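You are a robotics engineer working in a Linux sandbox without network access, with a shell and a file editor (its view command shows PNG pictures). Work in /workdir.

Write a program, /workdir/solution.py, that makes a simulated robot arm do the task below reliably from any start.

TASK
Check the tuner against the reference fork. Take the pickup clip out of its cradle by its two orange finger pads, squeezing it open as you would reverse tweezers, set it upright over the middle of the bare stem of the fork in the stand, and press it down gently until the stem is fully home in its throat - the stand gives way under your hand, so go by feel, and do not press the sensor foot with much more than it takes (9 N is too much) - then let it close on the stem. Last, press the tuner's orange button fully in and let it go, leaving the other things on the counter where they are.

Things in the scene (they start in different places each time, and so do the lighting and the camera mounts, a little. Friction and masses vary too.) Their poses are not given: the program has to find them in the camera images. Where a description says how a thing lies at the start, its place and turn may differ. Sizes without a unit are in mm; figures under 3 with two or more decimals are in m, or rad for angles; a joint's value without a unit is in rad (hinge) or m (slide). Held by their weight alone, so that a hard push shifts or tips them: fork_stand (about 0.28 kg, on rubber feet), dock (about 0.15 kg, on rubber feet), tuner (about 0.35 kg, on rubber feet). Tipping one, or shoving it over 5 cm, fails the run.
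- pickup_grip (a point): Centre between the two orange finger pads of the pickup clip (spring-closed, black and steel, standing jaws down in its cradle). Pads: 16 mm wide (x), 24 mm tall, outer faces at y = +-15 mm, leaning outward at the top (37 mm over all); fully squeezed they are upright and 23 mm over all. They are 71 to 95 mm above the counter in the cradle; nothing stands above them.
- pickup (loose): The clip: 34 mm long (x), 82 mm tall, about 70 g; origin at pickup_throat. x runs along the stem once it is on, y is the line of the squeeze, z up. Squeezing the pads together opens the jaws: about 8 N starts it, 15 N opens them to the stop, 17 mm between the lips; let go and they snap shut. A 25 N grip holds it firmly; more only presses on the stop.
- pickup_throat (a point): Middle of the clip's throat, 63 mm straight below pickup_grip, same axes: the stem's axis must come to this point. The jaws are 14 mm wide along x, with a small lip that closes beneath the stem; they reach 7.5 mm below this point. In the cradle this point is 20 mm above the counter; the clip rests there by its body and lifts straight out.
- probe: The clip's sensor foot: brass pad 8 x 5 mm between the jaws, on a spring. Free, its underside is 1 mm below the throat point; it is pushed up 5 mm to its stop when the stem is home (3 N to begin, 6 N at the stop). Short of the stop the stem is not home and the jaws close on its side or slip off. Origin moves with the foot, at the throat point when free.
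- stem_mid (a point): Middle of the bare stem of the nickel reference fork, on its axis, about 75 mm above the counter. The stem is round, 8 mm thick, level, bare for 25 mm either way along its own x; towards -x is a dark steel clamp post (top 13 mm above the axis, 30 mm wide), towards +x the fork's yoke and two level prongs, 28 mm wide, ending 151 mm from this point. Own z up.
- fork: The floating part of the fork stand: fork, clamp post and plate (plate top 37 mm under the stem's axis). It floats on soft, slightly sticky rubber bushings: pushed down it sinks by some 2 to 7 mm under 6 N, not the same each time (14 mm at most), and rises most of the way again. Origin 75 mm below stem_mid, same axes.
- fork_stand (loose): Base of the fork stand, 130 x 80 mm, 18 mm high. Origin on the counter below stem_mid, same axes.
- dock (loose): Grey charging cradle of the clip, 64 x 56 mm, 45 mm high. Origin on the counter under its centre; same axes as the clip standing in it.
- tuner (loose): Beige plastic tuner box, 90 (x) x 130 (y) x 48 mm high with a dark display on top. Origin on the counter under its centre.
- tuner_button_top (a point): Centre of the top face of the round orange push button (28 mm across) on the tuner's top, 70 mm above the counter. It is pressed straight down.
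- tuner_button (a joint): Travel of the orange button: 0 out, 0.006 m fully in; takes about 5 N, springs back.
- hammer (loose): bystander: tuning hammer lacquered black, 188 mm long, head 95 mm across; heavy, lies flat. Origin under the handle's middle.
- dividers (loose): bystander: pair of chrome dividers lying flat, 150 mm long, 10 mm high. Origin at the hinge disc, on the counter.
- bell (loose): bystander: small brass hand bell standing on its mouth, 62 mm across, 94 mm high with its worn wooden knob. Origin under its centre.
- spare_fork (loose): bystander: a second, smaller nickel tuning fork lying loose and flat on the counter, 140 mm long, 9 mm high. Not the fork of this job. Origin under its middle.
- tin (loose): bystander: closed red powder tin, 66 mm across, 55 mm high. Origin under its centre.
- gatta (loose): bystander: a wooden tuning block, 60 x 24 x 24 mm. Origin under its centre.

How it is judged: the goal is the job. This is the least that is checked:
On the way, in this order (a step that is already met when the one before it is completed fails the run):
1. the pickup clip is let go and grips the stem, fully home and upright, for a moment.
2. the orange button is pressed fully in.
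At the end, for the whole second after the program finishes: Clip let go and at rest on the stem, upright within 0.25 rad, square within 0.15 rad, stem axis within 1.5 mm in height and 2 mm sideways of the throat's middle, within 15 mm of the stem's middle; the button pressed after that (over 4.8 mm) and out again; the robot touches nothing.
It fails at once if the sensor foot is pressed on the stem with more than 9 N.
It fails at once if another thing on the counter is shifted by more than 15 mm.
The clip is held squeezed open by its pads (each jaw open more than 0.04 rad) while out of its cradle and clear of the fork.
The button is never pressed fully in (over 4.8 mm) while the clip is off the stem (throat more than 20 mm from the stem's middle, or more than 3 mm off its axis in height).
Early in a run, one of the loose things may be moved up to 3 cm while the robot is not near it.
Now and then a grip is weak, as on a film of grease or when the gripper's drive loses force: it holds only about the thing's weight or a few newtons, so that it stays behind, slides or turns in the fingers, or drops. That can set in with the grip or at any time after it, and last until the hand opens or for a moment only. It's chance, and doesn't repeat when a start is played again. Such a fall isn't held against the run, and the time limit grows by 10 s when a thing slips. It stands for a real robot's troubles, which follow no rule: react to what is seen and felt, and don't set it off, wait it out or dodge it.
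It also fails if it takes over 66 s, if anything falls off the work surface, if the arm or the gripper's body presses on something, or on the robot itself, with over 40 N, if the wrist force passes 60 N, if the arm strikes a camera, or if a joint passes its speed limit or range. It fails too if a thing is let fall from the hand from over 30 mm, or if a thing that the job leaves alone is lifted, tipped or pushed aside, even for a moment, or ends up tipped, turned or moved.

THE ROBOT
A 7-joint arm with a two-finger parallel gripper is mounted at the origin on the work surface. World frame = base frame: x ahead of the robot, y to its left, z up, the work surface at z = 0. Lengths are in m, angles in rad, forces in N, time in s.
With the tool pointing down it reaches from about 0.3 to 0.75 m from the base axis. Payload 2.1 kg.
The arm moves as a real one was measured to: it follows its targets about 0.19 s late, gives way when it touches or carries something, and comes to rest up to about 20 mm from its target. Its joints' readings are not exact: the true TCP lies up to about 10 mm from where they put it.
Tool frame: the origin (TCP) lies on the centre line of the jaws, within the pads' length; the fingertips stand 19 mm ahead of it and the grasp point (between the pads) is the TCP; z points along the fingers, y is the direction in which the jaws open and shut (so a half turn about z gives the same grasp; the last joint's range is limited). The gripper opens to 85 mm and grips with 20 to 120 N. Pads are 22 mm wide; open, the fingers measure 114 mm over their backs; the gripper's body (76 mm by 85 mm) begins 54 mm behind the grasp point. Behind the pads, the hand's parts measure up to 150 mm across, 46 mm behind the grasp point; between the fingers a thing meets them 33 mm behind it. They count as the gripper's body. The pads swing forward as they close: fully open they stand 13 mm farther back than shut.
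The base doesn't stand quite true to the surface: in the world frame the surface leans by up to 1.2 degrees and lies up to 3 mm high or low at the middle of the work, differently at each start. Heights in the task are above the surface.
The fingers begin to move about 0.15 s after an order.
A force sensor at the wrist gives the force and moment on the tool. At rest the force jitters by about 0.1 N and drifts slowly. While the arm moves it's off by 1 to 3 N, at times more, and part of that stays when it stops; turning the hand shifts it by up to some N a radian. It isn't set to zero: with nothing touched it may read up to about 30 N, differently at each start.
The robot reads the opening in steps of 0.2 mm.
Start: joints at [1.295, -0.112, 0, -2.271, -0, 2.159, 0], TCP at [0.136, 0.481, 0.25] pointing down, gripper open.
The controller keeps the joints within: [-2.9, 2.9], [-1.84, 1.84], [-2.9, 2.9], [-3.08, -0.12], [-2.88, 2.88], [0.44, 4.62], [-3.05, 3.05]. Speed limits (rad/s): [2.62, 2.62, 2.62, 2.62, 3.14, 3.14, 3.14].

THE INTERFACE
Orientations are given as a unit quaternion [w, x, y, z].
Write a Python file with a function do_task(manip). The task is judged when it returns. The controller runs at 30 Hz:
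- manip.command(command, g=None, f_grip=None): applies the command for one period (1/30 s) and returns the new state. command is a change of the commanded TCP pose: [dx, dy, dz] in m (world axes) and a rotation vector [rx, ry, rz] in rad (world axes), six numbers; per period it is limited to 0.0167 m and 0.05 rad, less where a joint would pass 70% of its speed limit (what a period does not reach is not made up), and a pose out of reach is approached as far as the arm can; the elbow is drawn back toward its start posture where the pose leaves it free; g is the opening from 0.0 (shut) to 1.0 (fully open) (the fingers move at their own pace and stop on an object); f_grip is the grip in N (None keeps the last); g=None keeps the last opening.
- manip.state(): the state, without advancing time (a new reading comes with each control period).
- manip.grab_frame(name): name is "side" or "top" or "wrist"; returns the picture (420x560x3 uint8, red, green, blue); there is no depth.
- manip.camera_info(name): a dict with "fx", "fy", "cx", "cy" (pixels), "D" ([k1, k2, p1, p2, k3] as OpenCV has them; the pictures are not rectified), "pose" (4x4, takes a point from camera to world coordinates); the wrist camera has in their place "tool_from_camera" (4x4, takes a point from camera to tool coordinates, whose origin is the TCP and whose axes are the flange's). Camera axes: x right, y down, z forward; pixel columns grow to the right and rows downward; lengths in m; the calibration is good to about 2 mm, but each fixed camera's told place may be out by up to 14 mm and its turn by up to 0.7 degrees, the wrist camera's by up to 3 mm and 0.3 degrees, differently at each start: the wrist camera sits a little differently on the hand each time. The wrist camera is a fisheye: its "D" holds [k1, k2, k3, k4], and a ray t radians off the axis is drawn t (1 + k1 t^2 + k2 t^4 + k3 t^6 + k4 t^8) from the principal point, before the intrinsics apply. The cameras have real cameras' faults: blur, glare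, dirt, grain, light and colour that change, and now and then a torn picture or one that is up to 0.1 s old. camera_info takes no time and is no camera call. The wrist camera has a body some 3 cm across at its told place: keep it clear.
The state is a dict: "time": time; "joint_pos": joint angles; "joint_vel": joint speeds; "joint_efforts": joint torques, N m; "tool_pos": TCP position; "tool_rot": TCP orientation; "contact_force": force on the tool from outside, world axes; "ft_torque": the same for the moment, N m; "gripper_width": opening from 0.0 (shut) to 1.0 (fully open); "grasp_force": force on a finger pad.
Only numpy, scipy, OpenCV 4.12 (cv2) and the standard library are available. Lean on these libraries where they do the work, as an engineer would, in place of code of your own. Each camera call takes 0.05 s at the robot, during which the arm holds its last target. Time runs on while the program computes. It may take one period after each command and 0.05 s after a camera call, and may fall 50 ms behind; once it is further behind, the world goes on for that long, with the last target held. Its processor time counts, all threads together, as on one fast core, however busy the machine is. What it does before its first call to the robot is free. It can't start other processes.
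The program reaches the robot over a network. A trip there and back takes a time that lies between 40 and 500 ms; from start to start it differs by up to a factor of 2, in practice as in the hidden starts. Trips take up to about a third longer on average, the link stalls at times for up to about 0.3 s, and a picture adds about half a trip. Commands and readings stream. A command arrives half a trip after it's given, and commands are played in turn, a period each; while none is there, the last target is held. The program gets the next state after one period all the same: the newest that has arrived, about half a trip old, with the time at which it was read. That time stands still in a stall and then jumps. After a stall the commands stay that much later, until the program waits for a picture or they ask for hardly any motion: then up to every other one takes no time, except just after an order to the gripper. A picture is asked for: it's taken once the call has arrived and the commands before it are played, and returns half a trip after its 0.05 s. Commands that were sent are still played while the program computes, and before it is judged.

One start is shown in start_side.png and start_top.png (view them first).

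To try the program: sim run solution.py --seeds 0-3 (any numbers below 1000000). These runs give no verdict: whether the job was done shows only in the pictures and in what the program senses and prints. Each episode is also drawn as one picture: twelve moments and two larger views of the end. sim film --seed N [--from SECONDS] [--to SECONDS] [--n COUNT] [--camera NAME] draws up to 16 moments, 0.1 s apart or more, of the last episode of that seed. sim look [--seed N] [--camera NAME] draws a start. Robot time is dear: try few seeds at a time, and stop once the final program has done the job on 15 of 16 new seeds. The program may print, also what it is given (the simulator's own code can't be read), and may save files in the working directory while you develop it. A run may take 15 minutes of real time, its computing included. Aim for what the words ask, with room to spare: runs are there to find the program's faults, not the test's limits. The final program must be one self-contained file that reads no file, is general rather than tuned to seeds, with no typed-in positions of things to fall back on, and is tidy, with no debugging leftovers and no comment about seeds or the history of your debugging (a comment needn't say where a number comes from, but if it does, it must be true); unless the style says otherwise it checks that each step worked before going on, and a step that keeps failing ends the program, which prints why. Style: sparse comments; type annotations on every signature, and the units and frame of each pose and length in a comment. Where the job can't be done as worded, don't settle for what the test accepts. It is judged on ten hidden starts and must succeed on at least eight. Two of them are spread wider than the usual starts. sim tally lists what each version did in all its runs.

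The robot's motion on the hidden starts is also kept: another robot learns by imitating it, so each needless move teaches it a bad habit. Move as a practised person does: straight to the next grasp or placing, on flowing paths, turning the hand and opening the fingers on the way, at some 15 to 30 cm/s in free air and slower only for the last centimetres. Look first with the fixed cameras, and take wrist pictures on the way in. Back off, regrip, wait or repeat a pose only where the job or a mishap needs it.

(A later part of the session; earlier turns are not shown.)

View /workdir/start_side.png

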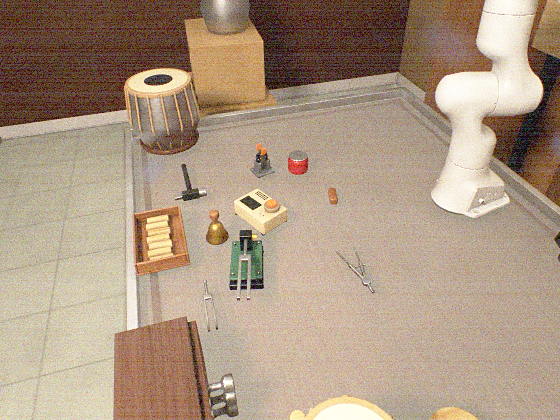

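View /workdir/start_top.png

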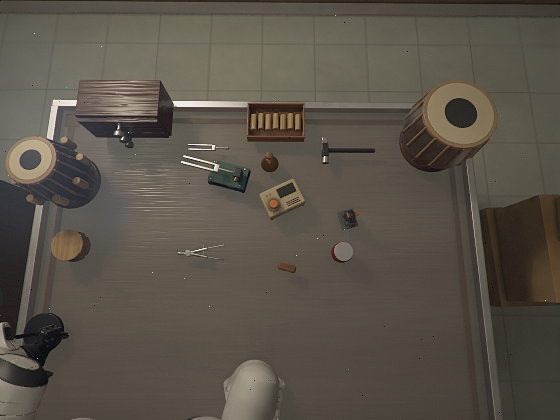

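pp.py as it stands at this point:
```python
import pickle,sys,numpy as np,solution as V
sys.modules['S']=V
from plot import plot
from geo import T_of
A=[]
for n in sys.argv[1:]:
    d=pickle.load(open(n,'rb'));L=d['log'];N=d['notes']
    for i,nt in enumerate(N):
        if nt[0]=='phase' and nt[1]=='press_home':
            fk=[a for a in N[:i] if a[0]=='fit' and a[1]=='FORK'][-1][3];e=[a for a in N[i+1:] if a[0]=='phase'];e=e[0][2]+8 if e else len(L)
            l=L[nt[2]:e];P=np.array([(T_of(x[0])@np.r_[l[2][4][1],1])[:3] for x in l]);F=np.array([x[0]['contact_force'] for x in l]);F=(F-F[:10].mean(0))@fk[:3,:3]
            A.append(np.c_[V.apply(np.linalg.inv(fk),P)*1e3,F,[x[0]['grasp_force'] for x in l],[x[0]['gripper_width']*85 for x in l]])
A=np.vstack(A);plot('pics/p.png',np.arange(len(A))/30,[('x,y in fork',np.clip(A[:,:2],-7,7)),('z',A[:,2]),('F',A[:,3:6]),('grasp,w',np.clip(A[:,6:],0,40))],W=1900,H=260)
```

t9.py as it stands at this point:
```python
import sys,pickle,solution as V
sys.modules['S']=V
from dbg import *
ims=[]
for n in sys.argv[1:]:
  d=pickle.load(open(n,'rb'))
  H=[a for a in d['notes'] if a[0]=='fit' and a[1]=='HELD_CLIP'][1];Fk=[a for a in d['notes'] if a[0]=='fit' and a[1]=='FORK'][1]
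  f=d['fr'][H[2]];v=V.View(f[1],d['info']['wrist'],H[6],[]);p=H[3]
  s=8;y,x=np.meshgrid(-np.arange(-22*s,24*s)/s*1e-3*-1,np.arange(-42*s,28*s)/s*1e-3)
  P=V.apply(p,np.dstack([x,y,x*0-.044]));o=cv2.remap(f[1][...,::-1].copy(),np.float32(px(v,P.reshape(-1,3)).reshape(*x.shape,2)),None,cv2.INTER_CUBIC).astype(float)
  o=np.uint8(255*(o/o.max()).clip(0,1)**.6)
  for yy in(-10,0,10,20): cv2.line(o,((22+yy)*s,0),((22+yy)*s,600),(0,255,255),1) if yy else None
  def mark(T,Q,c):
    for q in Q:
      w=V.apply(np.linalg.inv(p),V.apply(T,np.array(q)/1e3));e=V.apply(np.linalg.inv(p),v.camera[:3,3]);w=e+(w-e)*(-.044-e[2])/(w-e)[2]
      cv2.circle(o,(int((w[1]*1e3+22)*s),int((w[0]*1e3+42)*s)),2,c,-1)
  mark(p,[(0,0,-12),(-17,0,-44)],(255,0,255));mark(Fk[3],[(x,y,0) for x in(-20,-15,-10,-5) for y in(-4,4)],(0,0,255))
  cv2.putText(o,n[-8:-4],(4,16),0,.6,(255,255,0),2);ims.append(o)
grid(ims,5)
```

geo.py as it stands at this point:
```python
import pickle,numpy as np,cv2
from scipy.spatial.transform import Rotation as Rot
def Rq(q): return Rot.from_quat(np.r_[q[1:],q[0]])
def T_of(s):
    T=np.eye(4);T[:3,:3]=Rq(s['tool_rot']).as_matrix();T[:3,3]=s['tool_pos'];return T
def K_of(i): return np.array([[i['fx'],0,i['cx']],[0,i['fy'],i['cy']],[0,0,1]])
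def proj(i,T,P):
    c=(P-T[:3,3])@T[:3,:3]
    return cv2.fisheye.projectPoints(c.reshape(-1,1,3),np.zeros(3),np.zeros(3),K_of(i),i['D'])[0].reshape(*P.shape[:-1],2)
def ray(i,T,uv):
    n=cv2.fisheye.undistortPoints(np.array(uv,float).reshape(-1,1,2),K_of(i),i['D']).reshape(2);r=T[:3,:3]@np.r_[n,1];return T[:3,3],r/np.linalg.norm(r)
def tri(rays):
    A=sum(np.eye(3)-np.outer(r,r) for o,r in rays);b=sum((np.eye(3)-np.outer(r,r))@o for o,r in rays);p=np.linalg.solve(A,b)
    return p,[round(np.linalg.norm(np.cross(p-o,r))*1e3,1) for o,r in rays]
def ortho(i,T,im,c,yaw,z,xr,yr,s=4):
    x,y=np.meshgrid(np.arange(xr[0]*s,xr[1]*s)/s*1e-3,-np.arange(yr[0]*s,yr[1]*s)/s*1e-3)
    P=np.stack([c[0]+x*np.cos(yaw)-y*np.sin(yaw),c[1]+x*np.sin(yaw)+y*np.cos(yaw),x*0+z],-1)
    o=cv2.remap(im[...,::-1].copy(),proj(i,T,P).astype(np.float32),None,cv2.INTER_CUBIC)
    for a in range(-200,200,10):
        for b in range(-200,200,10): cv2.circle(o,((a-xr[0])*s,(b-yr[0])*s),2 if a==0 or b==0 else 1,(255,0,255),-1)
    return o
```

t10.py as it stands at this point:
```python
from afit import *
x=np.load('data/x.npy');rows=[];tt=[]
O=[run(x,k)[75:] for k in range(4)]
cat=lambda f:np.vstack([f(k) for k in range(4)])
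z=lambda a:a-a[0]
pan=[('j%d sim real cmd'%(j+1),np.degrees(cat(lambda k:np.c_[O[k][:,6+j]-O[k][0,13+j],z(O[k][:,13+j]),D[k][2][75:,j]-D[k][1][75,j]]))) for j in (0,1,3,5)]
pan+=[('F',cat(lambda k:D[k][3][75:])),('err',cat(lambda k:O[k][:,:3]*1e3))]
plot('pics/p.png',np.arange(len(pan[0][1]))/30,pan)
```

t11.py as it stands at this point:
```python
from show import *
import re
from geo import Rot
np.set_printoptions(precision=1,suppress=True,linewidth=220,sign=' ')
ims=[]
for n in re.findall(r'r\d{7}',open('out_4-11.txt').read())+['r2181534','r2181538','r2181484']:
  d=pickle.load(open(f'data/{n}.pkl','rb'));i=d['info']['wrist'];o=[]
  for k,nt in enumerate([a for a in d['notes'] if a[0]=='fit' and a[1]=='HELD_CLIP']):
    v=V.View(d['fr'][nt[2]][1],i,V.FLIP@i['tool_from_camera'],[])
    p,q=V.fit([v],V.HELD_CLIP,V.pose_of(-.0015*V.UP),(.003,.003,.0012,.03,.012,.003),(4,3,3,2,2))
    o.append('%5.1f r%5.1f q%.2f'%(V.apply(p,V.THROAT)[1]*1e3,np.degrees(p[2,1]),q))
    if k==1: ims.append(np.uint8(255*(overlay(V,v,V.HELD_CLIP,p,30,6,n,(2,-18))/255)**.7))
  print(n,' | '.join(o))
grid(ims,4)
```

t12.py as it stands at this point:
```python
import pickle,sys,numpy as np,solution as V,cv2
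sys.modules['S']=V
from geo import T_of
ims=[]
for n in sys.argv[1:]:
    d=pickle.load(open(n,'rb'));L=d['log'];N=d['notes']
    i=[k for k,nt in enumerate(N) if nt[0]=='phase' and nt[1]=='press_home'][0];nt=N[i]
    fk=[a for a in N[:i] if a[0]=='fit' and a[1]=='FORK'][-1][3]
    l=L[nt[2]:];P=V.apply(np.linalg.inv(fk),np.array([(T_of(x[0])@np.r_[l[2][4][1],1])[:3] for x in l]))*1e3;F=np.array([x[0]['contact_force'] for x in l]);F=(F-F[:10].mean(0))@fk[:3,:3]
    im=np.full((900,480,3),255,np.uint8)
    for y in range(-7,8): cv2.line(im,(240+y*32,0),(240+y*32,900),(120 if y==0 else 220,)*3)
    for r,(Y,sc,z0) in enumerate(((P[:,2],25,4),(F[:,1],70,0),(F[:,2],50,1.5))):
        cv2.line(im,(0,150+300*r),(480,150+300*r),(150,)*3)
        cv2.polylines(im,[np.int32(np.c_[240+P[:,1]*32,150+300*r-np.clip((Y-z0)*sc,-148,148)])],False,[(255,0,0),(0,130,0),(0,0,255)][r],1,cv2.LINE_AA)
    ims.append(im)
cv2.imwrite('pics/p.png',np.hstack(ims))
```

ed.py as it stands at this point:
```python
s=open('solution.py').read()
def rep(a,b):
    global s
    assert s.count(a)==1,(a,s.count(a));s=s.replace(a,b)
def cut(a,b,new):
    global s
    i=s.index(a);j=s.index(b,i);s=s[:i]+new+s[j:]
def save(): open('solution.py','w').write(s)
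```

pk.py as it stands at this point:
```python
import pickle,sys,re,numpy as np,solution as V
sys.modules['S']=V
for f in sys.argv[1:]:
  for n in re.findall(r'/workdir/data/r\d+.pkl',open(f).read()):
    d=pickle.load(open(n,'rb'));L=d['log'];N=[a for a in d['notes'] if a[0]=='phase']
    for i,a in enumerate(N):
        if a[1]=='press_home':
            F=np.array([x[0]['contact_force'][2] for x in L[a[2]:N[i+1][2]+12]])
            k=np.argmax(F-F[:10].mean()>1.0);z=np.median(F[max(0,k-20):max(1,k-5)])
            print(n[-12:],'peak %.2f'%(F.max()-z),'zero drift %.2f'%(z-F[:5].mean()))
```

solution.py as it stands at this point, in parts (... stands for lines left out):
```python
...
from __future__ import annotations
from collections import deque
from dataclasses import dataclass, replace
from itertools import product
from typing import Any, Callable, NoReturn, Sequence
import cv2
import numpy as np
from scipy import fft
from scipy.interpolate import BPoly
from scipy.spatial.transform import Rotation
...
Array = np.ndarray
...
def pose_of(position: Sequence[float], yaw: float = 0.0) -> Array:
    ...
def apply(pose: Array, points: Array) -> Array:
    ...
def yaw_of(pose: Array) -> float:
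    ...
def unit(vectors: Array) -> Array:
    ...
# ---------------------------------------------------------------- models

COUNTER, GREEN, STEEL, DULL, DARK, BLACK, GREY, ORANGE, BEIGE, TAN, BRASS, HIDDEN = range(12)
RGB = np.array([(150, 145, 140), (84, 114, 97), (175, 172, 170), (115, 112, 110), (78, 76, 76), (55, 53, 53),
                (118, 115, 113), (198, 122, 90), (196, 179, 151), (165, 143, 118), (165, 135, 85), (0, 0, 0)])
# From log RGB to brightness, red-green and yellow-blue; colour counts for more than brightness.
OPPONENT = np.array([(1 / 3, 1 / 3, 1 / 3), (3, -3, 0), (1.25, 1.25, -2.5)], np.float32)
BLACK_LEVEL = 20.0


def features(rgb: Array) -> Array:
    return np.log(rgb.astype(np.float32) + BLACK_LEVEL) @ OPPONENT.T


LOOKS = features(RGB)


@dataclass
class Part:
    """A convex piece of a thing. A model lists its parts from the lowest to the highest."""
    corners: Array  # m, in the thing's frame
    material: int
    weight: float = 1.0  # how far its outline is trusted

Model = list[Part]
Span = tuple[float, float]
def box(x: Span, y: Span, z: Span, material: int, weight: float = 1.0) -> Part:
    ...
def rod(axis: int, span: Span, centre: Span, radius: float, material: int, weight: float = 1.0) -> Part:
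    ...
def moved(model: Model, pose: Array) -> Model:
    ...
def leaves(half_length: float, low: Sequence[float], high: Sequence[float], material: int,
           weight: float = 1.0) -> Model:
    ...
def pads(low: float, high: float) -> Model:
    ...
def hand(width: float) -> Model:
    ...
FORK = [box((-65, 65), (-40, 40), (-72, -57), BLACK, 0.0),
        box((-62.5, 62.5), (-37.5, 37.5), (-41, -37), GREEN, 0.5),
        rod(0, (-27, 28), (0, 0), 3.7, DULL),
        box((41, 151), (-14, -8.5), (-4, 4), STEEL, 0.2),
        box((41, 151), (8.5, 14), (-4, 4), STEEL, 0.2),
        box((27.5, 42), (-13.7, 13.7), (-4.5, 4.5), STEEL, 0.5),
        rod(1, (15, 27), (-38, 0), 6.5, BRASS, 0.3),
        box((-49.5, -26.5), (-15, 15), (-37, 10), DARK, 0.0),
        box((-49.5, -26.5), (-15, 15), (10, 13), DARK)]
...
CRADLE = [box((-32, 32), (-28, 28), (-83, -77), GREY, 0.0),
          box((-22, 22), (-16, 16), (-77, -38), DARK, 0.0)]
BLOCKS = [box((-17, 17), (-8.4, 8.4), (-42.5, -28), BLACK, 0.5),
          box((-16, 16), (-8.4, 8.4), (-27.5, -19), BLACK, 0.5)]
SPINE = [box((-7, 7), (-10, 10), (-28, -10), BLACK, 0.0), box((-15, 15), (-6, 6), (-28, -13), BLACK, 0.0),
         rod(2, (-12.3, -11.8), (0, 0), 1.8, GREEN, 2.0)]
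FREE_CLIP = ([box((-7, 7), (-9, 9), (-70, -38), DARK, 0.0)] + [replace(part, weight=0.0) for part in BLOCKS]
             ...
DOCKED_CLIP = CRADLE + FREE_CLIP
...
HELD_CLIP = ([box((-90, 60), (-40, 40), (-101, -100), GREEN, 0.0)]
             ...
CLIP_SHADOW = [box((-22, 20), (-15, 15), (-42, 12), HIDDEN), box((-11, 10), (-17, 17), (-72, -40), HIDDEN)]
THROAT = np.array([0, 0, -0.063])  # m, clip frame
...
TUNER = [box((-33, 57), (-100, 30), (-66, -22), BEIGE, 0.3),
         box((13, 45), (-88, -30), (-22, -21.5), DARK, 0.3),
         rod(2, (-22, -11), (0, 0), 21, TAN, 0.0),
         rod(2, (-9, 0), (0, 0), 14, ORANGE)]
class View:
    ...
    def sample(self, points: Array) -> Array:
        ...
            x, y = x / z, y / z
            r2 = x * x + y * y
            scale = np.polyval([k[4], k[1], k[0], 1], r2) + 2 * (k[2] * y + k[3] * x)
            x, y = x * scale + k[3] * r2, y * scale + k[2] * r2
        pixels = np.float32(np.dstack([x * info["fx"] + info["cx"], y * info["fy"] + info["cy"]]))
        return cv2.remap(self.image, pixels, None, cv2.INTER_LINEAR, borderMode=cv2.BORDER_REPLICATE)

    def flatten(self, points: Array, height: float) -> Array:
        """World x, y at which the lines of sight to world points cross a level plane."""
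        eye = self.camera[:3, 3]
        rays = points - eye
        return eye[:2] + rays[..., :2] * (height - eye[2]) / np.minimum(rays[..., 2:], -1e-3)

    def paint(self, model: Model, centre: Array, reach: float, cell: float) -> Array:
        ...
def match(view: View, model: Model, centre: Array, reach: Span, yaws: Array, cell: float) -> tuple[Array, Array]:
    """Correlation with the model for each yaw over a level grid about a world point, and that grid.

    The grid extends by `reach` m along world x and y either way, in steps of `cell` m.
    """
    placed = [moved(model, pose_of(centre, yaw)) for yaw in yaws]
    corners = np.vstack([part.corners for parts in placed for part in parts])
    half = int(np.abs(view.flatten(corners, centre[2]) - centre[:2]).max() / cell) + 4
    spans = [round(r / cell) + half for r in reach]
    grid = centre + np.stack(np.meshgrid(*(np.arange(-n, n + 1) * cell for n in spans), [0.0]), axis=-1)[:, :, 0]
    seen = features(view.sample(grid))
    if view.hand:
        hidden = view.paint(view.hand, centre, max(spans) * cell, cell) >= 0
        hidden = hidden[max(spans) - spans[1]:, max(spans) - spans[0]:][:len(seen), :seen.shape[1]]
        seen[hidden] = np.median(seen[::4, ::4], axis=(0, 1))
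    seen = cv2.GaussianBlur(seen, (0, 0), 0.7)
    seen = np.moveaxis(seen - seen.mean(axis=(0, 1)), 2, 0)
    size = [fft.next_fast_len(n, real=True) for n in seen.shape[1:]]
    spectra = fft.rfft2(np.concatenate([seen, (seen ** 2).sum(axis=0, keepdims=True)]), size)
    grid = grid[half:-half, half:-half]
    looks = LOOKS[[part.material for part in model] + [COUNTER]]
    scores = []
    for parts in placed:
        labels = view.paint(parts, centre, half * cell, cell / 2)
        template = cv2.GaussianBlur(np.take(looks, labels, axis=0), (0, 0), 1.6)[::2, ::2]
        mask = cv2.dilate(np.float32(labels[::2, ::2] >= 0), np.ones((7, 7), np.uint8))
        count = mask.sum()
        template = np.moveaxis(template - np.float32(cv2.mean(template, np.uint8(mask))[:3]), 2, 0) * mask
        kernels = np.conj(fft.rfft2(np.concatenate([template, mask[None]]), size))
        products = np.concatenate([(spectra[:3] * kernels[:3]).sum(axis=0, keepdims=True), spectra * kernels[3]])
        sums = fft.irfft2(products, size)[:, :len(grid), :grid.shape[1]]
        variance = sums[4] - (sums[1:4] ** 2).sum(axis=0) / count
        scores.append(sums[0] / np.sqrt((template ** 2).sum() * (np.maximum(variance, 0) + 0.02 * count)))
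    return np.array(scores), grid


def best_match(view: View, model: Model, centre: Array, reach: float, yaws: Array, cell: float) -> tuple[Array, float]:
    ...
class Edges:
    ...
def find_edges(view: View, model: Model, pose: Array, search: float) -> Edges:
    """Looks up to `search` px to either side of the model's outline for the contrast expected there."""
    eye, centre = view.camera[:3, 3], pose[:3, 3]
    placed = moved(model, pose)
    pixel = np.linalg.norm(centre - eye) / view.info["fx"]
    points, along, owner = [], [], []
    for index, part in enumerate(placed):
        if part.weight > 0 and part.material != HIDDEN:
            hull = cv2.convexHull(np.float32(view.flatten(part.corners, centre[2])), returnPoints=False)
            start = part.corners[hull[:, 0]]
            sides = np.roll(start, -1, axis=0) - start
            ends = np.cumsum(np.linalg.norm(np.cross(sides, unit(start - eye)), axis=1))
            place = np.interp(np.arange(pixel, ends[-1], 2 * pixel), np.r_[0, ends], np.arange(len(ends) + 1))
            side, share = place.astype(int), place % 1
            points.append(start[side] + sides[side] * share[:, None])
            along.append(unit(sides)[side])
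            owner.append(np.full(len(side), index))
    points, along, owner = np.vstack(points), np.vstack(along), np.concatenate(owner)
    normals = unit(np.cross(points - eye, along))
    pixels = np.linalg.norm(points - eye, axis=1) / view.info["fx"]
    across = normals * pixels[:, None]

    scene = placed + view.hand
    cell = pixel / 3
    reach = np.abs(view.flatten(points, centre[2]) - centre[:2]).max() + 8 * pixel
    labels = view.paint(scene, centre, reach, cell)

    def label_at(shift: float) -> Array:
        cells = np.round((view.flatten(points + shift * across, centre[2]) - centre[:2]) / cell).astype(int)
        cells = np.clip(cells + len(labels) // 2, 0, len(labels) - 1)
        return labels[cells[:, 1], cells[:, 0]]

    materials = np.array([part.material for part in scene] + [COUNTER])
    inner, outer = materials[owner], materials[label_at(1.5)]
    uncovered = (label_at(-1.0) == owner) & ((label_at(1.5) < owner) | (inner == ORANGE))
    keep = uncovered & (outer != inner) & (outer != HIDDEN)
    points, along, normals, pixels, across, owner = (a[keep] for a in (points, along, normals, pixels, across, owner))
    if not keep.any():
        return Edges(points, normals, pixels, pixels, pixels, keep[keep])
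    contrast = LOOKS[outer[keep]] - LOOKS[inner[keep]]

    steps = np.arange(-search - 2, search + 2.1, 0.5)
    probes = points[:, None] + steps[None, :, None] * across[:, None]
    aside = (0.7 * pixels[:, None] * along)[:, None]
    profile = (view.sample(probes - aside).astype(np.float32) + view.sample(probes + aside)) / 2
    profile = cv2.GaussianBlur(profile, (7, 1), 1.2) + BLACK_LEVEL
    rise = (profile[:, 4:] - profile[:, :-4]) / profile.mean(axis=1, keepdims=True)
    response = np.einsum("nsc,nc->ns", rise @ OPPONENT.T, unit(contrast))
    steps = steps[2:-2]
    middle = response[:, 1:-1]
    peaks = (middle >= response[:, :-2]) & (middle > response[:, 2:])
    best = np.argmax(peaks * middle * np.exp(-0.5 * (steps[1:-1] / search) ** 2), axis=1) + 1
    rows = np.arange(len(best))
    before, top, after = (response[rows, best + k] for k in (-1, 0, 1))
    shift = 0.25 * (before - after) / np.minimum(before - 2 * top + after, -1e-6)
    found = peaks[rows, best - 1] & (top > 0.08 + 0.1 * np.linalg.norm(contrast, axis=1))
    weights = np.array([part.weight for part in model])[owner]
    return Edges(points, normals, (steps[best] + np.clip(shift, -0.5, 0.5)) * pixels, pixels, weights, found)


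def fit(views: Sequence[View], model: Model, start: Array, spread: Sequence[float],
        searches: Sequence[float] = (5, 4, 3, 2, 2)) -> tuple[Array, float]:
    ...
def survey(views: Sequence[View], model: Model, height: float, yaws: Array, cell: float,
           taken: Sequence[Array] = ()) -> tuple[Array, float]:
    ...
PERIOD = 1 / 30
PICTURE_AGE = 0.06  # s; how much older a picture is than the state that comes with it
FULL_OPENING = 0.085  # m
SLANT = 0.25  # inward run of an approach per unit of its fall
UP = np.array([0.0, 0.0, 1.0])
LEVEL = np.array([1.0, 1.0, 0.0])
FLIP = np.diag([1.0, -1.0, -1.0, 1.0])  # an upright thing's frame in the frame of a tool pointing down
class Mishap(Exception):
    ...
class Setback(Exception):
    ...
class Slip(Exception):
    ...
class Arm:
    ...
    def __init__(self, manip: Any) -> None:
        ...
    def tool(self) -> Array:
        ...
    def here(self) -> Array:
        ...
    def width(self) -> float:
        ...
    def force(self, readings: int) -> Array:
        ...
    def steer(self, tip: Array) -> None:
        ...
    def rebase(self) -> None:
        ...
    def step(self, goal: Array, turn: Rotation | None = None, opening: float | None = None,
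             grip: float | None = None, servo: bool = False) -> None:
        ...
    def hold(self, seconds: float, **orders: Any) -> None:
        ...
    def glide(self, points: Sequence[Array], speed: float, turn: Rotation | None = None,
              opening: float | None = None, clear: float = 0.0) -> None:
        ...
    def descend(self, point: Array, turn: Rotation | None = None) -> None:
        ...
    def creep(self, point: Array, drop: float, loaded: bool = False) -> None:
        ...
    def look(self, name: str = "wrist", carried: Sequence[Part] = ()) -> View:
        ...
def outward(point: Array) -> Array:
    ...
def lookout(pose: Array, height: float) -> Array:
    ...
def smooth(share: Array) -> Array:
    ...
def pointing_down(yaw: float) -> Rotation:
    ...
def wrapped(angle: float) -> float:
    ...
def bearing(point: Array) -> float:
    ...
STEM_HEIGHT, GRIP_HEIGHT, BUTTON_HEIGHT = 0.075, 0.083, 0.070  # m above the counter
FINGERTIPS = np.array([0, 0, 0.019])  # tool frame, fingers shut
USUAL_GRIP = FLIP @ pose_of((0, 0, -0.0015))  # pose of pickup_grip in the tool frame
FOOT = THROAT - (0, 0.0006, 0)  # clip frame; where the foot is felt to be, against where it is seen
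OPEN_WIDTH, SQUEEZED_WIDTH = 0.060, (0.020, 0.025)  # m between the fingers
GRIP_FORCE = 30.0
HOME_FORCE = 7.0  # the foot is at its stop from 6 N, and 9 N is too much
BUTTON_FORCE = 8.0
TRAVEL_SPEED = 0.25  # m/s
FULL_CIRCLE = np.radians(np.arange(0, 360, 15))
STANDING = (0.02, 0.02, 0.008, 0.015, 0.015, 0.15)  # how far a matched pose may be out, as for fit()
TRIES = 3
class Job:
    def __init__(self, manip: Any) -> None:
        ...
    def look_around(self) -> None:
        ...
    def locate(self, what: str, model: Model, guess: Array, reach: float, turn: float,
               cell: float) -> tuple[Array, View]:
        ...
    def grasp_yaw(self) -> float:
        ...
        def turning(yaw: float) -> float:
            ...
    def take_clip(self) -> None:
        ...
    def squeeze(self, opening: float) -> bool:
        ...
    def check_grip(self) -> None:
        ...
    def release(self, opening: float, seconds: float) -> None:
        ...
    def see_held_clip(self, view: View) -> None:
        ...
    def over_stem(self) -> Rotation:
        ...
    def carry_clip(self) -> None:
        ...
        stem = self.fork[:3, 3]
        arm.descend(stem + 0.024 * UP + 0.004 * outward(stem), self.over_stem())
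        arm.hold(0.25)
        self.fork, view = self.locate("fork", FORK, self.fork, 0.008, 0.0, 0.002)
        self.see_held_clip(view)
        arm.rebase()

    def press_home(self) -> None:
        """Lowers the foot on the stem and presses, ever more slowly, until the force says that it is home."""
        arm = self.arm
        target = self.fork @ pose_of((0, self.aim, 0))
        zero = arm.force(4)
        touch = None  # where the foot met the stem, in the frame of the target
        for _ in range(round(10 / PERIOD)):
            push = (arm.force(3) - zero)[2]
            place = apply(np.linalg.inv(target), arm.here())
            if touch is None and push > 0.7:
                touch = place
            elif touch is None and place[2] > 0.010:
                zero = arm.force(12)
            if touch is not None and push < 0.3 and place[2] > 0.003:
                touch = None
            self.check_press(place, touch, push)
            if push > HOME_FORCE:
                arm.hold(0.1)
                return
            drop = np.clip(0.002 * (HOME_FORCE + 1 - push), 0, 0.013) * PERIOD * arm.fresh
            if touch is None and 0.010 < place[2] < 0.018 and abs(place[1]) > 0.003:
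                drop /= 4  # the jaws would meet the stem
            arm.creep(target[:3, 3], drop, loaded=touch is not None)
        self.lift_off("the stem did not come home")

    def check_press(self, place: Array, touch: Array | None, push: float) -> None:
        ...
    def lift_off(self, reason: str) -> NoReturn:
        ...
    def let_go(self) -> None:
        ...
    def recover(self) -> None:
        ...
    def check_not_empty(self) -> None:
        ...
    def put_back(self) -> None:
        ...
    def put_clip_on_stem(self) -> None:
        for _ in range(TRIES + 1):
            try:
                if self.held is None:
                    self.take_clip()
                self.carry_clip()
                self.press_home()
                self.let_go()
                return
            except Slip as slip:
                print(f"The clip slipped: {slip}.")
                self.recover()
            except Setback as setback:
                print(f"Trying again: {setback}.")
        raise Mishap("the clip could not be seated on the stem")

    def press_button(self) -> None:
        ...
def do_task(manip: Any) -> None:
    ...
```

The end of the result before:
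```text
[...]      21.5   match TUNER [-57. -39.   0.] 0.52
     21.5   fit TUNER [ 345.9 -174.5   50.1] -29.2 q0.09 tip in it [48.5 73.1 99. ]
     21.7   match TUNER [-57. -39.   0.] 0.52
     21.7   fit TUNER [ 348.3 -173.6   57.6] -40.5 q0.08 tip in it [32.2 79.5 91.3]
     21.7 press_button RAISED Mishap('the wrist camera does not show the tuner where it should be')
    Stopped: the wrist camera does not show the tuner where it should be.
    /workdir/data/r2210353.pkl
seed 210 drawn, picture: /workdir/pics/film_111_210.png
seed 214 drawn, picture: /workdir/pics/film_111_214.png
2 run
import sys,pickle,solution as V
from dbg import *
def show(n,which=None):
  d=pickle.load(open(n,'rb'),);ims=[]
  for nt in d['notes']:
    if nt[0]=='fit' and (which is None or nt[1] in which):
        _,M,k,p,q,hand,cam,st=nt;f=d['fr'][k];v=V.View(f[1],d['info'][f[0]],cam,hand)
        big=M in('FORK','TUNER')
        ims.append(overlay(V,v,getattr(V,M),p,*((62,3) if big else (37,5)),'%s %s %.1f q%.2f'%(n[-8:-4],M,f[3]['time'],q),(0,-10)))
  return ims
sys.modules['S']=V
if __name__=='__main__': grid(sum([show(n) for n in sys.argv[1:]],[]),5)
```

```bash
cd /workdir && python3 pp.py data/r2210610.pkl; cat > t9.py <<'EOF'
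import pickle,sys,numpy as np,cv2,solution as V
sys.modules['S']=V
np.set_printoptions(precision=3,suppress=True)
d=pickle.load(open('data/r2210353.pkl','rb'))
print([ (n[0],n[2][:3,3],np.degrees(V.yaw_of(n[2]))) for n in d['notes'] if n[0]=='end'])
vs=[V.View(f[1],d['info'][f[0]],np.array(d['info'][f[0]]['pose']),[]) for f in d['fr'][:2]]
c=np.array([0.408,-0.133,0.07])
for v in vs:
    s,g=V.match(v,V.TUNER,c,(0.13,0.13),V.FULL_CIRCLE,0.005)
    for t in range(24):
        print(t*15,'%.2f'%s[t].max(),g.reshape(-1,3)[s[t].argmax()][:2],end=' | ')
    print()
nt=[n for n in d['notes'] if n[:2]==('match','TUNER')][0];f=d['fr'][nt[2]]
v=V.View(f[1],d['info']['wrist'],nt[6],nt[5])
p,q=V.best_match(v,V.TUNER,c,0.13,V.FULL_CIRCLE,0.004);print(p[:3,3],np.degrees(V.yaw_of(p)),q)
ims=[]
g=c+np.stack(np.meshgrid(np.arange(-200,200)*.001,np.arange(-200,200)*.001,[0.]),-1)[:,:,0]
cv2.imwrite('pics/m.png',np.hstack([x.sample(g) for x in vs+[v]])[:,:,::-1])
EOF
python3 t9.py; cat t5.py
```

View /workdir/pics/m.png

View /workdir/pics/p.png

```text
[('end', array([ 0.409, -0.131,  0.07 ]), np.float64(0.0))]
0 0.78 [ 0.403 -0.133] | 15 0.61 [ 0.403 -0.138] | 30 0.49 [ 0.408 -0.138] | 45 0.49 [ 0.408 -0.133] | 60 0.50 [ 0.408 -0.133] | 75 0.52 [ 0.408 -0.133] | 90 0.56 [ 0.408 -0.133] | 105 0.58 [ 0.408 -0.133] | 120 0.58 [ 0.408 -0.138] | 135 0.58 [ 0.408 -0.138] | 150 0.54 [ 0.413 -0.138] | 165 0.51 [ 0.413 -0.133] | 180 0.52 [ 0.413 -0.133] | 195 0.51 [ 0.413 -0.133] | 210 0.50 [ 0.413 -0.133] | 225 0.46 [ 0.413 -0.133] | 240 0.47 [ 0.408 -0.133] | 255 0.48 [ 0.323 -0.153] | 270 0.50 [ 0.323 -0.153] | 285 0.47 [ 0.408 -0.133] | 300 0.45 [ 0.403 -0.133] | 315 0.40 [ 0.408 -0.133] | 330 0.53 [ 0.423 -0.133] | 345 0.75 [ 0.413 -0.133] | 
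0 0.49 [ 0.423 -0.113] | 15 0.44 [ 0.448 -0.243] | 30 0.44 [ 0.448 -0.243] | 45 0.45 [ 0.443 -0.243] | 60 0.44 [ 0.448 -0.243] | 75 0.44 [ 0.448 -0.243] | 90 0.41 [ 0.448 -0.243] | 105 0.40 [ 0.448 -0.243] | 120 0.41 [ 0.448 -0.243] | 135 0.43 [ 0.438 -0.238] | 150 0.45 [ 0.443 -0.243] | 165 0.46 [ 0.448 -0.243] | 180 0.44 [ 0.448 -0.243] | 195 0.44 [ 0.453 -0.243] | 210 0.45 [ 0.448 -0.243] | 225 0.47 [ 0.448 -0.243] | 240 0.48 [ 0.453 -0.238] | 255 0.48 [ 0.448 -0.243] | 270 0.49 [ 0.448 -0.243] | 285 0.49 [ 0.448 -0.243] | 300 0.48 [ 0.448 -0.238] | 315 0.46 [ 0.448 -0.238] | 330 0.47 [ 0.453 -0.243] | 345 0.46 [ 0.448 -0.243] | 
[ 0.348 -0.165  0.07 ] 180.0 0.532462477684021
import solution as V,time,glob
from dbg import *
np.set_printoptions(precision=2,suppress=True,linewidth=200)
ims=[];Q=[]
for n in sorted(glob.glob('data/g[0-9]*.pkl'))+['data/s%d.pkl'%k for k in(11,15,16,19)]:
  d=pickle.load(open(n,'rb'));W=[V.View(d[c],d[c+'_i'],d[c+'_i']['pose'],[]) for c in('top','side')];o=[];taken=[]
  im=d['top'][...,::-1].copy()
  for M,h,ys,cell,c in((V.FORK,.075,V.FULL_CIRCLE,.008,(0,255,255)),(V.TUNER,.07,V.FULL_CIRCLE,.007,(255,0,0)),(V.DOCKED_CLIP,.083,V.FULL_CIRCLE[:12],.005,(0,255,0))):
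    p,q=V.survey(W,M,h,ys,cell,taken);taken.append(p[:3,3]);o+=[q,*p[:2,3],np.degrees(V.yaw_of(p))]
    a=np.int32(px(W[0],V.apply(p,np.array([[0,0,0],[.06,0,0]]))));cv2.line(im,tuple(a[0]),tuple(a[1]),(255,0,255),1);cv2.circle(im,tuple(a[0]),4,c,1)
  Q.append(o);ims.append(im[115:305,140:440])
grid(ims,6);print(np.min(Q,0),np.max(Q,0),np.sort(np.array(Q)[:,::4],0)[:4],sep='\n')
```

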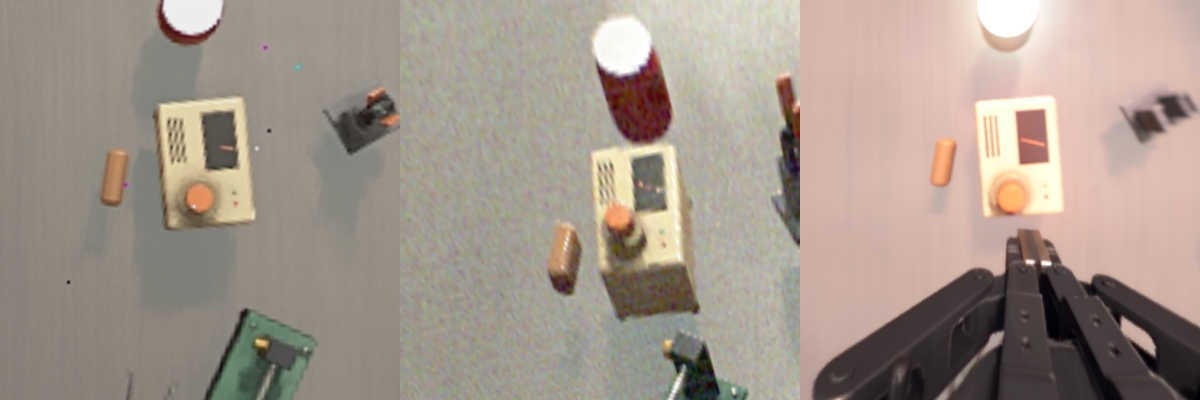

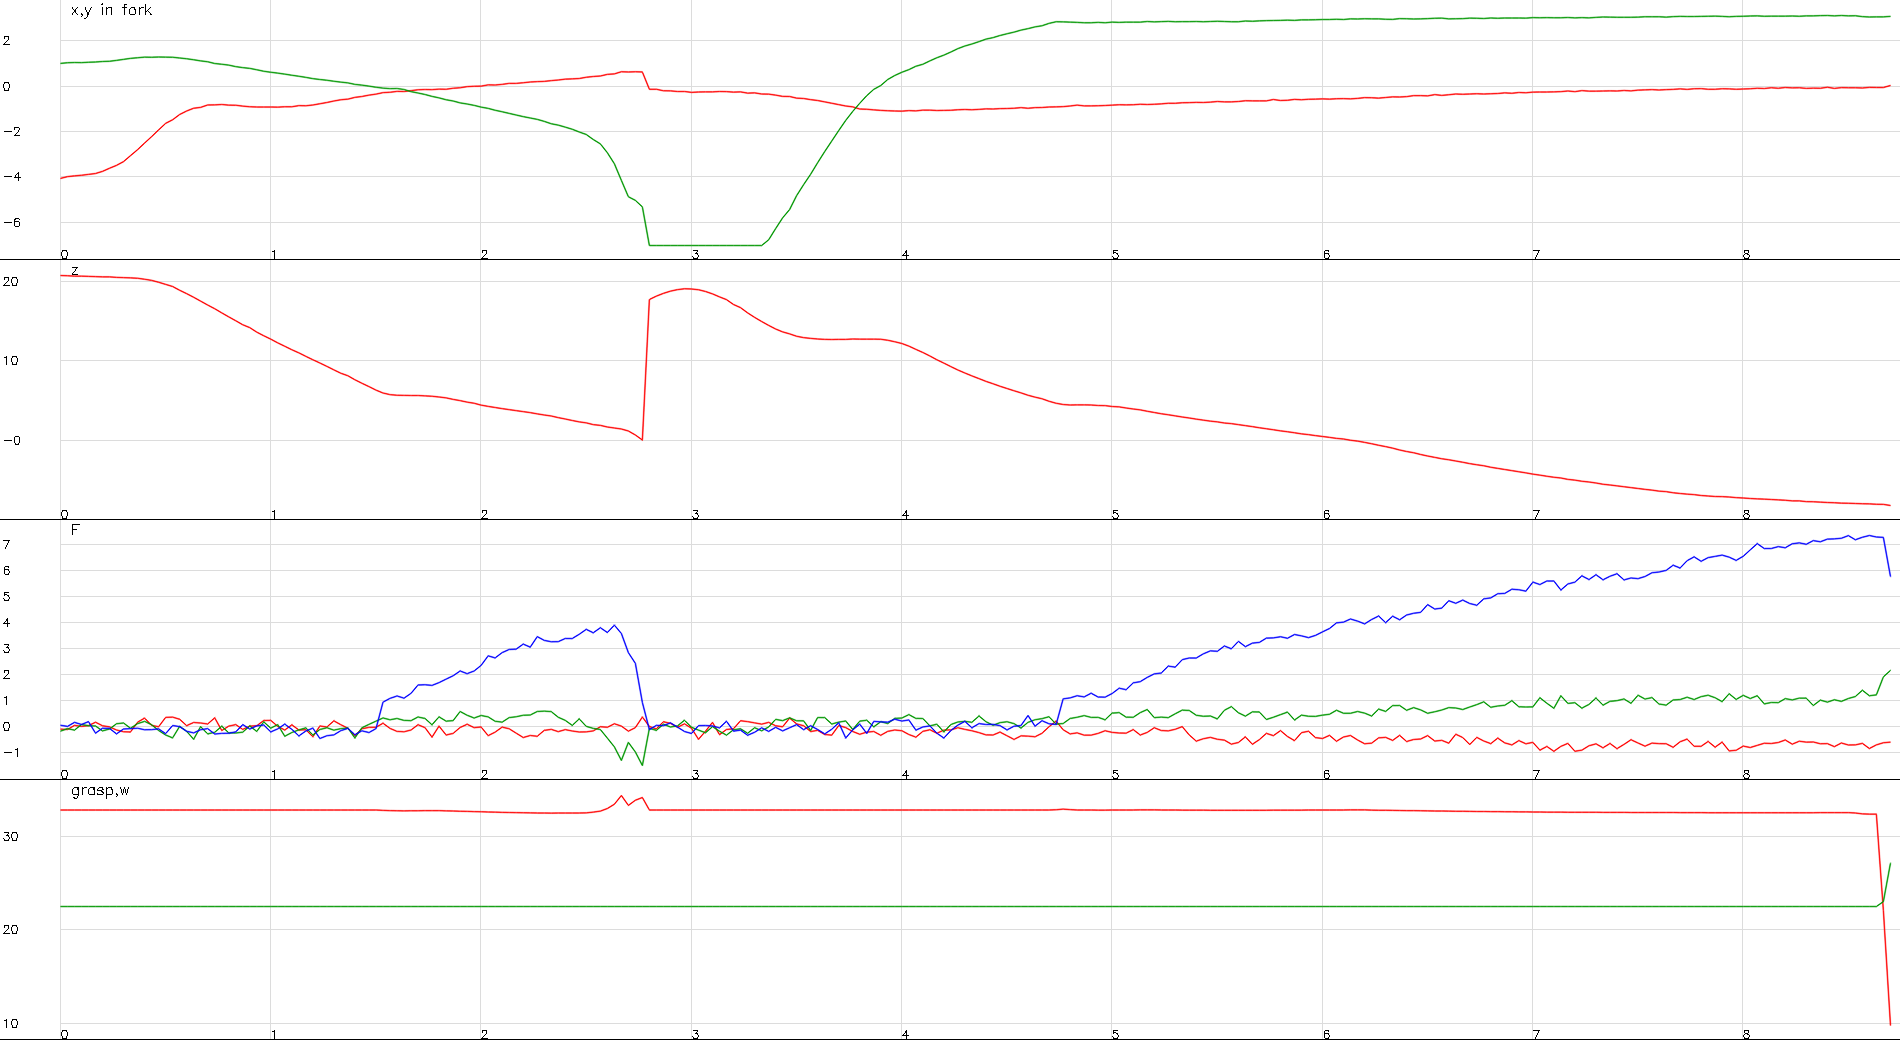

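```bash
cd /workdir && cat > t10.py <<'EOF'
import pickle,sys,re,numpy as np,solution as V
sys.modules['S']=V
from geo import T_of
np.set_printoptions(precision=1,suppress=True,linewidth=200)
for f in ['out_12-19.txt','out_200-203.txt','out_204-207.txt','out_r.txt']:
  for n in re.findall(r'/workdir/data/r\d+.pkl',open(f).read()):
    d=pickle.load(open(n,'rb'));L=d['log'];N=d['notes']
    for i,nt in enumerate(N):
        if nt[0]=='phase' and nt[1]=='press_home':
            fk=[a for a in N[:i] if a[0]=='fit' and a[1]=='FORK'][-1][3];e=[a for a in N[i+1:] if a[0]=='phase'];e=e[0][2] if e else len(L)
            l=L[nt[2]:e];P=np.array([(T_of(x[0])@np.r_[l[2][4][1],1])[:3] for x in l]);F=np.array([x[0]['contact_force'][2] for x in l]);F-=F[:10].mean()
            o=(P-fk[:3,3])@V.outward(fk[:3,3])*1e3;y=V.apply(np.linalg.inv(fk),P)[:,1]*1e3;k=np.argmax(F>.8)
            print(n[-11:-4],'r %.2f'%np.hypot(*fk[:2,3]),'out',o[[0,k,-1]],'y',y[[0,k,-1]])
EOF
python3 t10.py
cat > t11.py <<'EOF'
import pickle,sys,glob,numpy as np,solution as V
sys.modules['S']=V
np.set_printoptions(precision=1,suppress=True,linewidth=200)
for n in sorted(glob.glob('data/r*.pkl')):
    try:d=pickle.load(open(n,'rb'))
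    except Exception as e: continue
    for nt in d['notes']:
        if nt[:2]==('match','TUNER'):
            f=d['fr'][nt[2]];v=V.View(f[1],d['info']['wrist'],nt[6],nt[5]);print(n,'%.2f'%nt[4],(nt[3][:3,3]-nt[7])*1e3,np.median(f[1][:200].reshape(-1,3),0))
EOF
python3 t11.py
```

```text
2191087 r 0.66 out [ 2.3 -0.7  0.3] y [-2.3  0.5  0.2]
2191138 r 0.65 out [ 5.3 -1.9 -0.3] y [-6.3  1.7  0.3]
2191099 r 0.72 out [ 2.2 -0.8 -0.1] y [-3.7  0.9  0.4]
2191109 r 0.73 out [4.2 0.7 0.2] y [-1.8 -1.1 -0. ]
2191529 r 0.67 out [ 3.8 -0.7 -0.9] y [-4.4  0.5  0.9]
2191501 r 0.63 out [ 3.  -0.5  0.2] y [-2.4  0.4 -0.1]
2191536 r 0.55 out [ 1.5 -0.   0.4] y [-0.5 -0.4 -0.1]
2191600 r 0.56 out [2.8 0.  0.5] y [ 0.  -0.3 -0.2]
2203561 r 0.64 out [ 2.  -0.2  0.2] y [-0.8 -0.6 -0. ]
2203589 r 0.55 out [ 3.  -0.1  0.8] y [-2.9 -0.  -0.6]
2203564 r 0.58 out [0.8 0.1 0.4] y [-0.4 -0.1 -0.4]
2203609 r 0.64 out [ 4.  -1.1 -0.2] y [-2.2  0.5  0.3]
2204559 r 0.54 out [2.6 0.1 0.4] y [-1.5 -0.2 -0.2]
2204533 r 0.68 out [3.1 0.1 0.3] y [-2.3 -1.1 -0.3]
2204560 r 0.70 out [ 4.5  1.1 -0.3] y [-4.1 -1.2  0.5]
2204561 r 0.54 out [2.2 0.  0.5] y [-1.6 -0.1 -0.4]
2210610 r 0.73 out [-2.  -0.1  2.1] y [ 1.  -0.1 -2.1]
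2210610 r 0.73 out [10.5 -3.  -3. ] y [-10.9   2.9   3.1]
2210353 r 0.47 out [0.7 0.1 0.6] y [-0.2 -0.3 -0.4]
data/r2173730.pkl 0.80 [ 3. -3.  0.] [87. 77. 71.]
data/r2173767.pkl 0.88 [ 18. -15.   0.] [61. 60. 54.]
data/r2173798.pkl 0.82 [ -6. -12.   0.] [104.  96.  85.]
data/r2183167.pkl 0.87 [  3. -12.   0.] [70. 54. 48.]
data/r2183168.pkl 0.87 [ 3. -6.  0.] [85. 91. 91.]
data/r2183801.pkl 0.80 [6. 3. 0.] [119. 102.  95.]
data/r2183825.pkl 0.89 [ -9. -24.   0.] [105.  93.  89.]
data/r2183850.pkl 0.85 [ 6. -3.  0.] [148. 138. 121.]
data/r2183870.pkl 0.87 [  9. -15.   0.] [126. 117. 110.]
data/r2191087.pkl 0.85 [  9. -12.   0.] [70. 66. 62.]
data/r2191099.pkl 0.87 [ -3. -12.   0.] [110.  96.  92.]
data/r2191109.pkl 0.62 [  3. -24.   0.] [144. 133. 139.]
data/r2191109.pkl 0.63 [  3. -21.   0.] [144. 133. 139.]
data/r2191138.pkl 0.84 [ 6. -3.  0.] [113. 103.  93.]
data/r2191501.pkl 0.86 [ 12. -18.   0.] [77. 64. 49.]
data/r2191529.pkl 0.80 [12.  3.  0.] [112. 103. 100.]
data/r2191536.pkl 0.89 [  0. -27.   0.] [72. 65. 58.]
data/r2191600.pkl 0.82 [ -6. -24.   0.] [65. 62. 58.]
data/r2193047.pkl 0.88 [  3. -12.   0.] [70. 54. 48.]
data/r2193726.pkl 0.87 [ 3. -6.  0.] [85. 91. 90.]
data/r2194344.pkl 0.81 [6. 3. 0.] [119. 102.  95.]
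data/r2195083.pkl 0.89 [ -9. -24.   0.] [105.  93.  89.]
data/r2195755.pkl 0.85 [ 6. -3.  0.] [147. 138. 121.]
data/r2200581.pkl 0.83 [6. 3. 0.] [119. 102.  95.]
data/r2201463.pkl 0.86 [  9. -18.   0.] [76. 63. 48.]
data/r2203561.pkl 0.83 [  6. -12.   0.] [149. 147. 134.]
data/r2203564.pkl 0.81 [ 3. -9.  0.] [125. 109.  96.]
data/r2203589.pkl 0.87 [  6. -21.   0.] [113. 103.  88.]
data/r2203609.pkl 0.85 [ 15. -15.   0.] [124. 111.  99.]
data/r2203609.pkl 0.87 [ 15. -18.   0.] [127. 114. 101.]
data/r2204533.pkl 0.86 [ -3. -15.   0.] [89. 75. 68.]
data/r2204559.pkl 0.84 [ -3. -12.   0.] [66. 60. 51.]
data/r2204560.pkl 0.88 [ 6. -9.  0.] [83. 79. 67.]
data/r2204561.pkl 0.71 [  3. -12.   0.] [160. 129. 108.]
data/r2204561.pkl 0.71 [  6. -12.   0.] [160. 128. 107.]
data/r2210353.pkl 0.49 [-57. -39.   0.] [212. 181. 171.]
data/r2210353.pkl 0.52 [-57. -39.   0.] [212. 181. 171.]
data/r2210353.pkl 0.52 [-57. -39.   0.] [212. 181. 171.]
data/r2210610.pkl 0.80 [ 3. 15.  0.] [77. 70. 66.]
```

```bash
cd /workdir && cat > t12.py <<'EOF'
import pickle,sys,glob,time,numpy as np,cv2,importlib
V=importlib.import_module(sys.argv[1]);sys.modules['S']=V
import solution; sys.modules['S']=V
np.set_printoptions(precision=1,suppress=True,linewidth=200)
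import os
if not os.path.exists('data/cases.pk'):
    C=[]
    for n in sorted(glob.glob('data/r219[1]*.pkl')+glob.glob('data/r220[34]*.pkl')+glob.glob('data/r221*.pkl')):
        d=pickle.load(open(n,'rb'));N=d['notes'];seen={}
        for i,nt in enumerate(N):
            if nt[0]=='match' and nt[1] in('TUNER','FORK','DOCKED_CLIP') and nt[1] not in seen:
                seen[nt[1]]=1;f=d['fr'][nt[2]];p=N[i+1][3]
                if n.endswith('2210353.pkl') and nt[1]=='TUNER': p=V.pose_of((.418,-.136,.07),-.03)
                C.append((n[-11:-4],nt[1],f[1],d['info']['wrist'],nt[6],[(h.corners,h.material) for h in nt[5]],nt[7],p))
    pickle.dump(C,open('data/cases.pk','wb'))
C=pickle.load(open('data/cases.pk','rb'));A={'TUNER':(.065,.26,.003),'FORK':(.065,.26,.003),'DOCKED_CLIP':(.065,.5,.002)}
class Arm:
    def look(s,**k): s.n+=1;return s.v
for level,tint in((0,1),(170,(1,1,1)),(190,(1.12,.95,.92)),(190,(.9,1,1.12)),(215,(1.05,1,.92))):
    R={k:[] for k in A};t0=time.process_time()
    for n,M,im,info,cam,hand,c,p in C:
        if level: im=np.uint8(np.clip(im*(level*np.array(tint)/np.median(im[100:240,180:380].reshape(-1,3),0)),0,255))
        J=V.Job.__new__(V.Job);J.held=None;J.arm=Arm();J.arm.n=0;J.arm.v=V.View(im,info,cam,[V.Part(*h) for h in hand])
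        try:
            q,_=J.locate(M,getattr(V,M),V.pose_of(c,V.yaw_of(p)+.08),*A[M]);e=np.linalg.norm((q-p)[:3,3])*1e3
            R[M].append('%d'%J.arm.n if e<7 else 'X')
        except V.Mishap: R[M].append('-')
    print(level,tint,{k:''.join(v) for k,v in R.items()},'%.0f ms'%((time.process_time()-t0)/len(C)*1e3))
EOF
python3 t12.py solution
```

```text
0 1 {'TUNER': '1121111111121112-1', 'FORK': '121111111111111111', 'DOCKED_CLIP': '111111111111111131'} 54 ms
170 (1, 1, 1) {'TUNER': '1121111211111112-1', 'FORK': '121111111111111111', 'DOCKED_CLIP': '111111111111111131'} 63 ms
190 (1.12, 0.95, 0.92) {'TUNER': '2--212X311112213-X', 'FORK': '121111111111111111', 'DOCKED_CLIP': 'X2X1111X11X111113X'} 80 ms
190 (0.9, 1, 1.12) {'TUNER': '1111111211111112-1', 'FORK': '221111111111111111', 'DOCKED_CLIP': '112111111111111131'} 71 ms
215 (1.05, 1, 0.92) {'TUNER': 'XX-312X312X12-13-X', 'FORK': '121111111111111111', 'DOCKED_CLIP': 'X2X1121X1131111132'} 93 ms
```

```bash
cd /workdir && cp solution.py sol_v18.py && cat > e_u.py <<'EOF'
from ed import *
rep('''LOOKS = features(RGB)


''','')
rep('''    def flatten(self''','''    def looks(self, centre: Array) -> Array:
        """Features of each material near a world point, with the highlights that the exposure burns out."""
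        steps = np.linspace(-0.15, 0.15, 15)
        around = self.sample(centre + np.stack(np.meshgrid(steps, steps, [0.0]), axis=-1)[:, :, 0])
        counter = np.percentile(around, 70, axis=(0, 1))
        return features(np.minimum(RGB, RGB[COUNTER] * WHITE_LEVEL / np.maximum(counter, 1)))

    def flatten(self''')
rep('BLACK_LEVEL = 20.0','BLACK_LEVEL, WHITE_LEVEL = 20.0, 245.0')
rep('looks = LOOKS[[','looks = view.looks(centre)[[')
rep('''    contrast = LOOKS[outer[keep]] - LOOKS[inner[keep]]
''','''    looks = view.looks(centre)
    contrast = looks[outer[keep]] - looks[inner[keep]]
''')
save()
EOF
python3 e_u.py; python3 t12.py solution; sed 's/20.0, 245.0/20.0, 225.0/' solution.py > sv.py; python3 t12.py sv
```

```text
0 1 {'TUNER': '1121111111121112X1', 'FORK': '121111111111111111', 'DOCKED_CLIP': '111111111111111131'} 50 ms
170 (1, 1, 1) {'TUNER': '1121111211111112-1', 'FORK': '121111111111111111', 'DOCKED_CLIP': '111111111111111131'} 60 ms
190 (1.12, 0.95, 0.92) {'TUNER': '23-X22231X22X31222', 'FORK': '121111111111111111', 'DOCKED_CLIP': 'X2X1111X11X111113X'} 97 ms
190 (0.9, 1, 1.12) {'TUNER': '1111111211111112-1', 'FORK': '121111111111111111', 'DOCKED_CLIP': '112111111111111131'} 80 ms
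215 (1.05, 1, 0.92) {'TUNER': 'X-3X221-2212321322', 'FORK': '121111111111111111', 'DOCKED_CLIP': 'X2X1111X1131111132'} 120 ms
0 1 {'TUNER': '1121111111121113X1', 'FORK': '121111111111111111', 'DOCKED_CLIP': '111111111111111131'} 81 ms
170 (1, 1, 1) {'TUNER': '1121111211111112-1', 'FORK': '121111111111111111', 'DOCKED_CLIP': '111111111111111131'} 101 ms
190 (1.12, 0.95, 0.92) {'TUNER': '23X-X23X3X32X-22X2', 'FORK': '111111111111111111', 'DOCKED_CLIP': 'X2X1111X11X1111132'} 134 ms
190 (0.9, 1, 1.12) {'TUNER': '1111111111111112-1', 'FORK': '121111111111111111', 'DOCKED_CLIP': '111111111111111131'} 79 ms
215 (1.05, 1, 0.92) {'TUNER': '33X-X22X3X22X-22X2', 'FORK': '121111111111111111', 'DOCKED_CLIP': 'X2X1111X1121111132'} 101 ms
```

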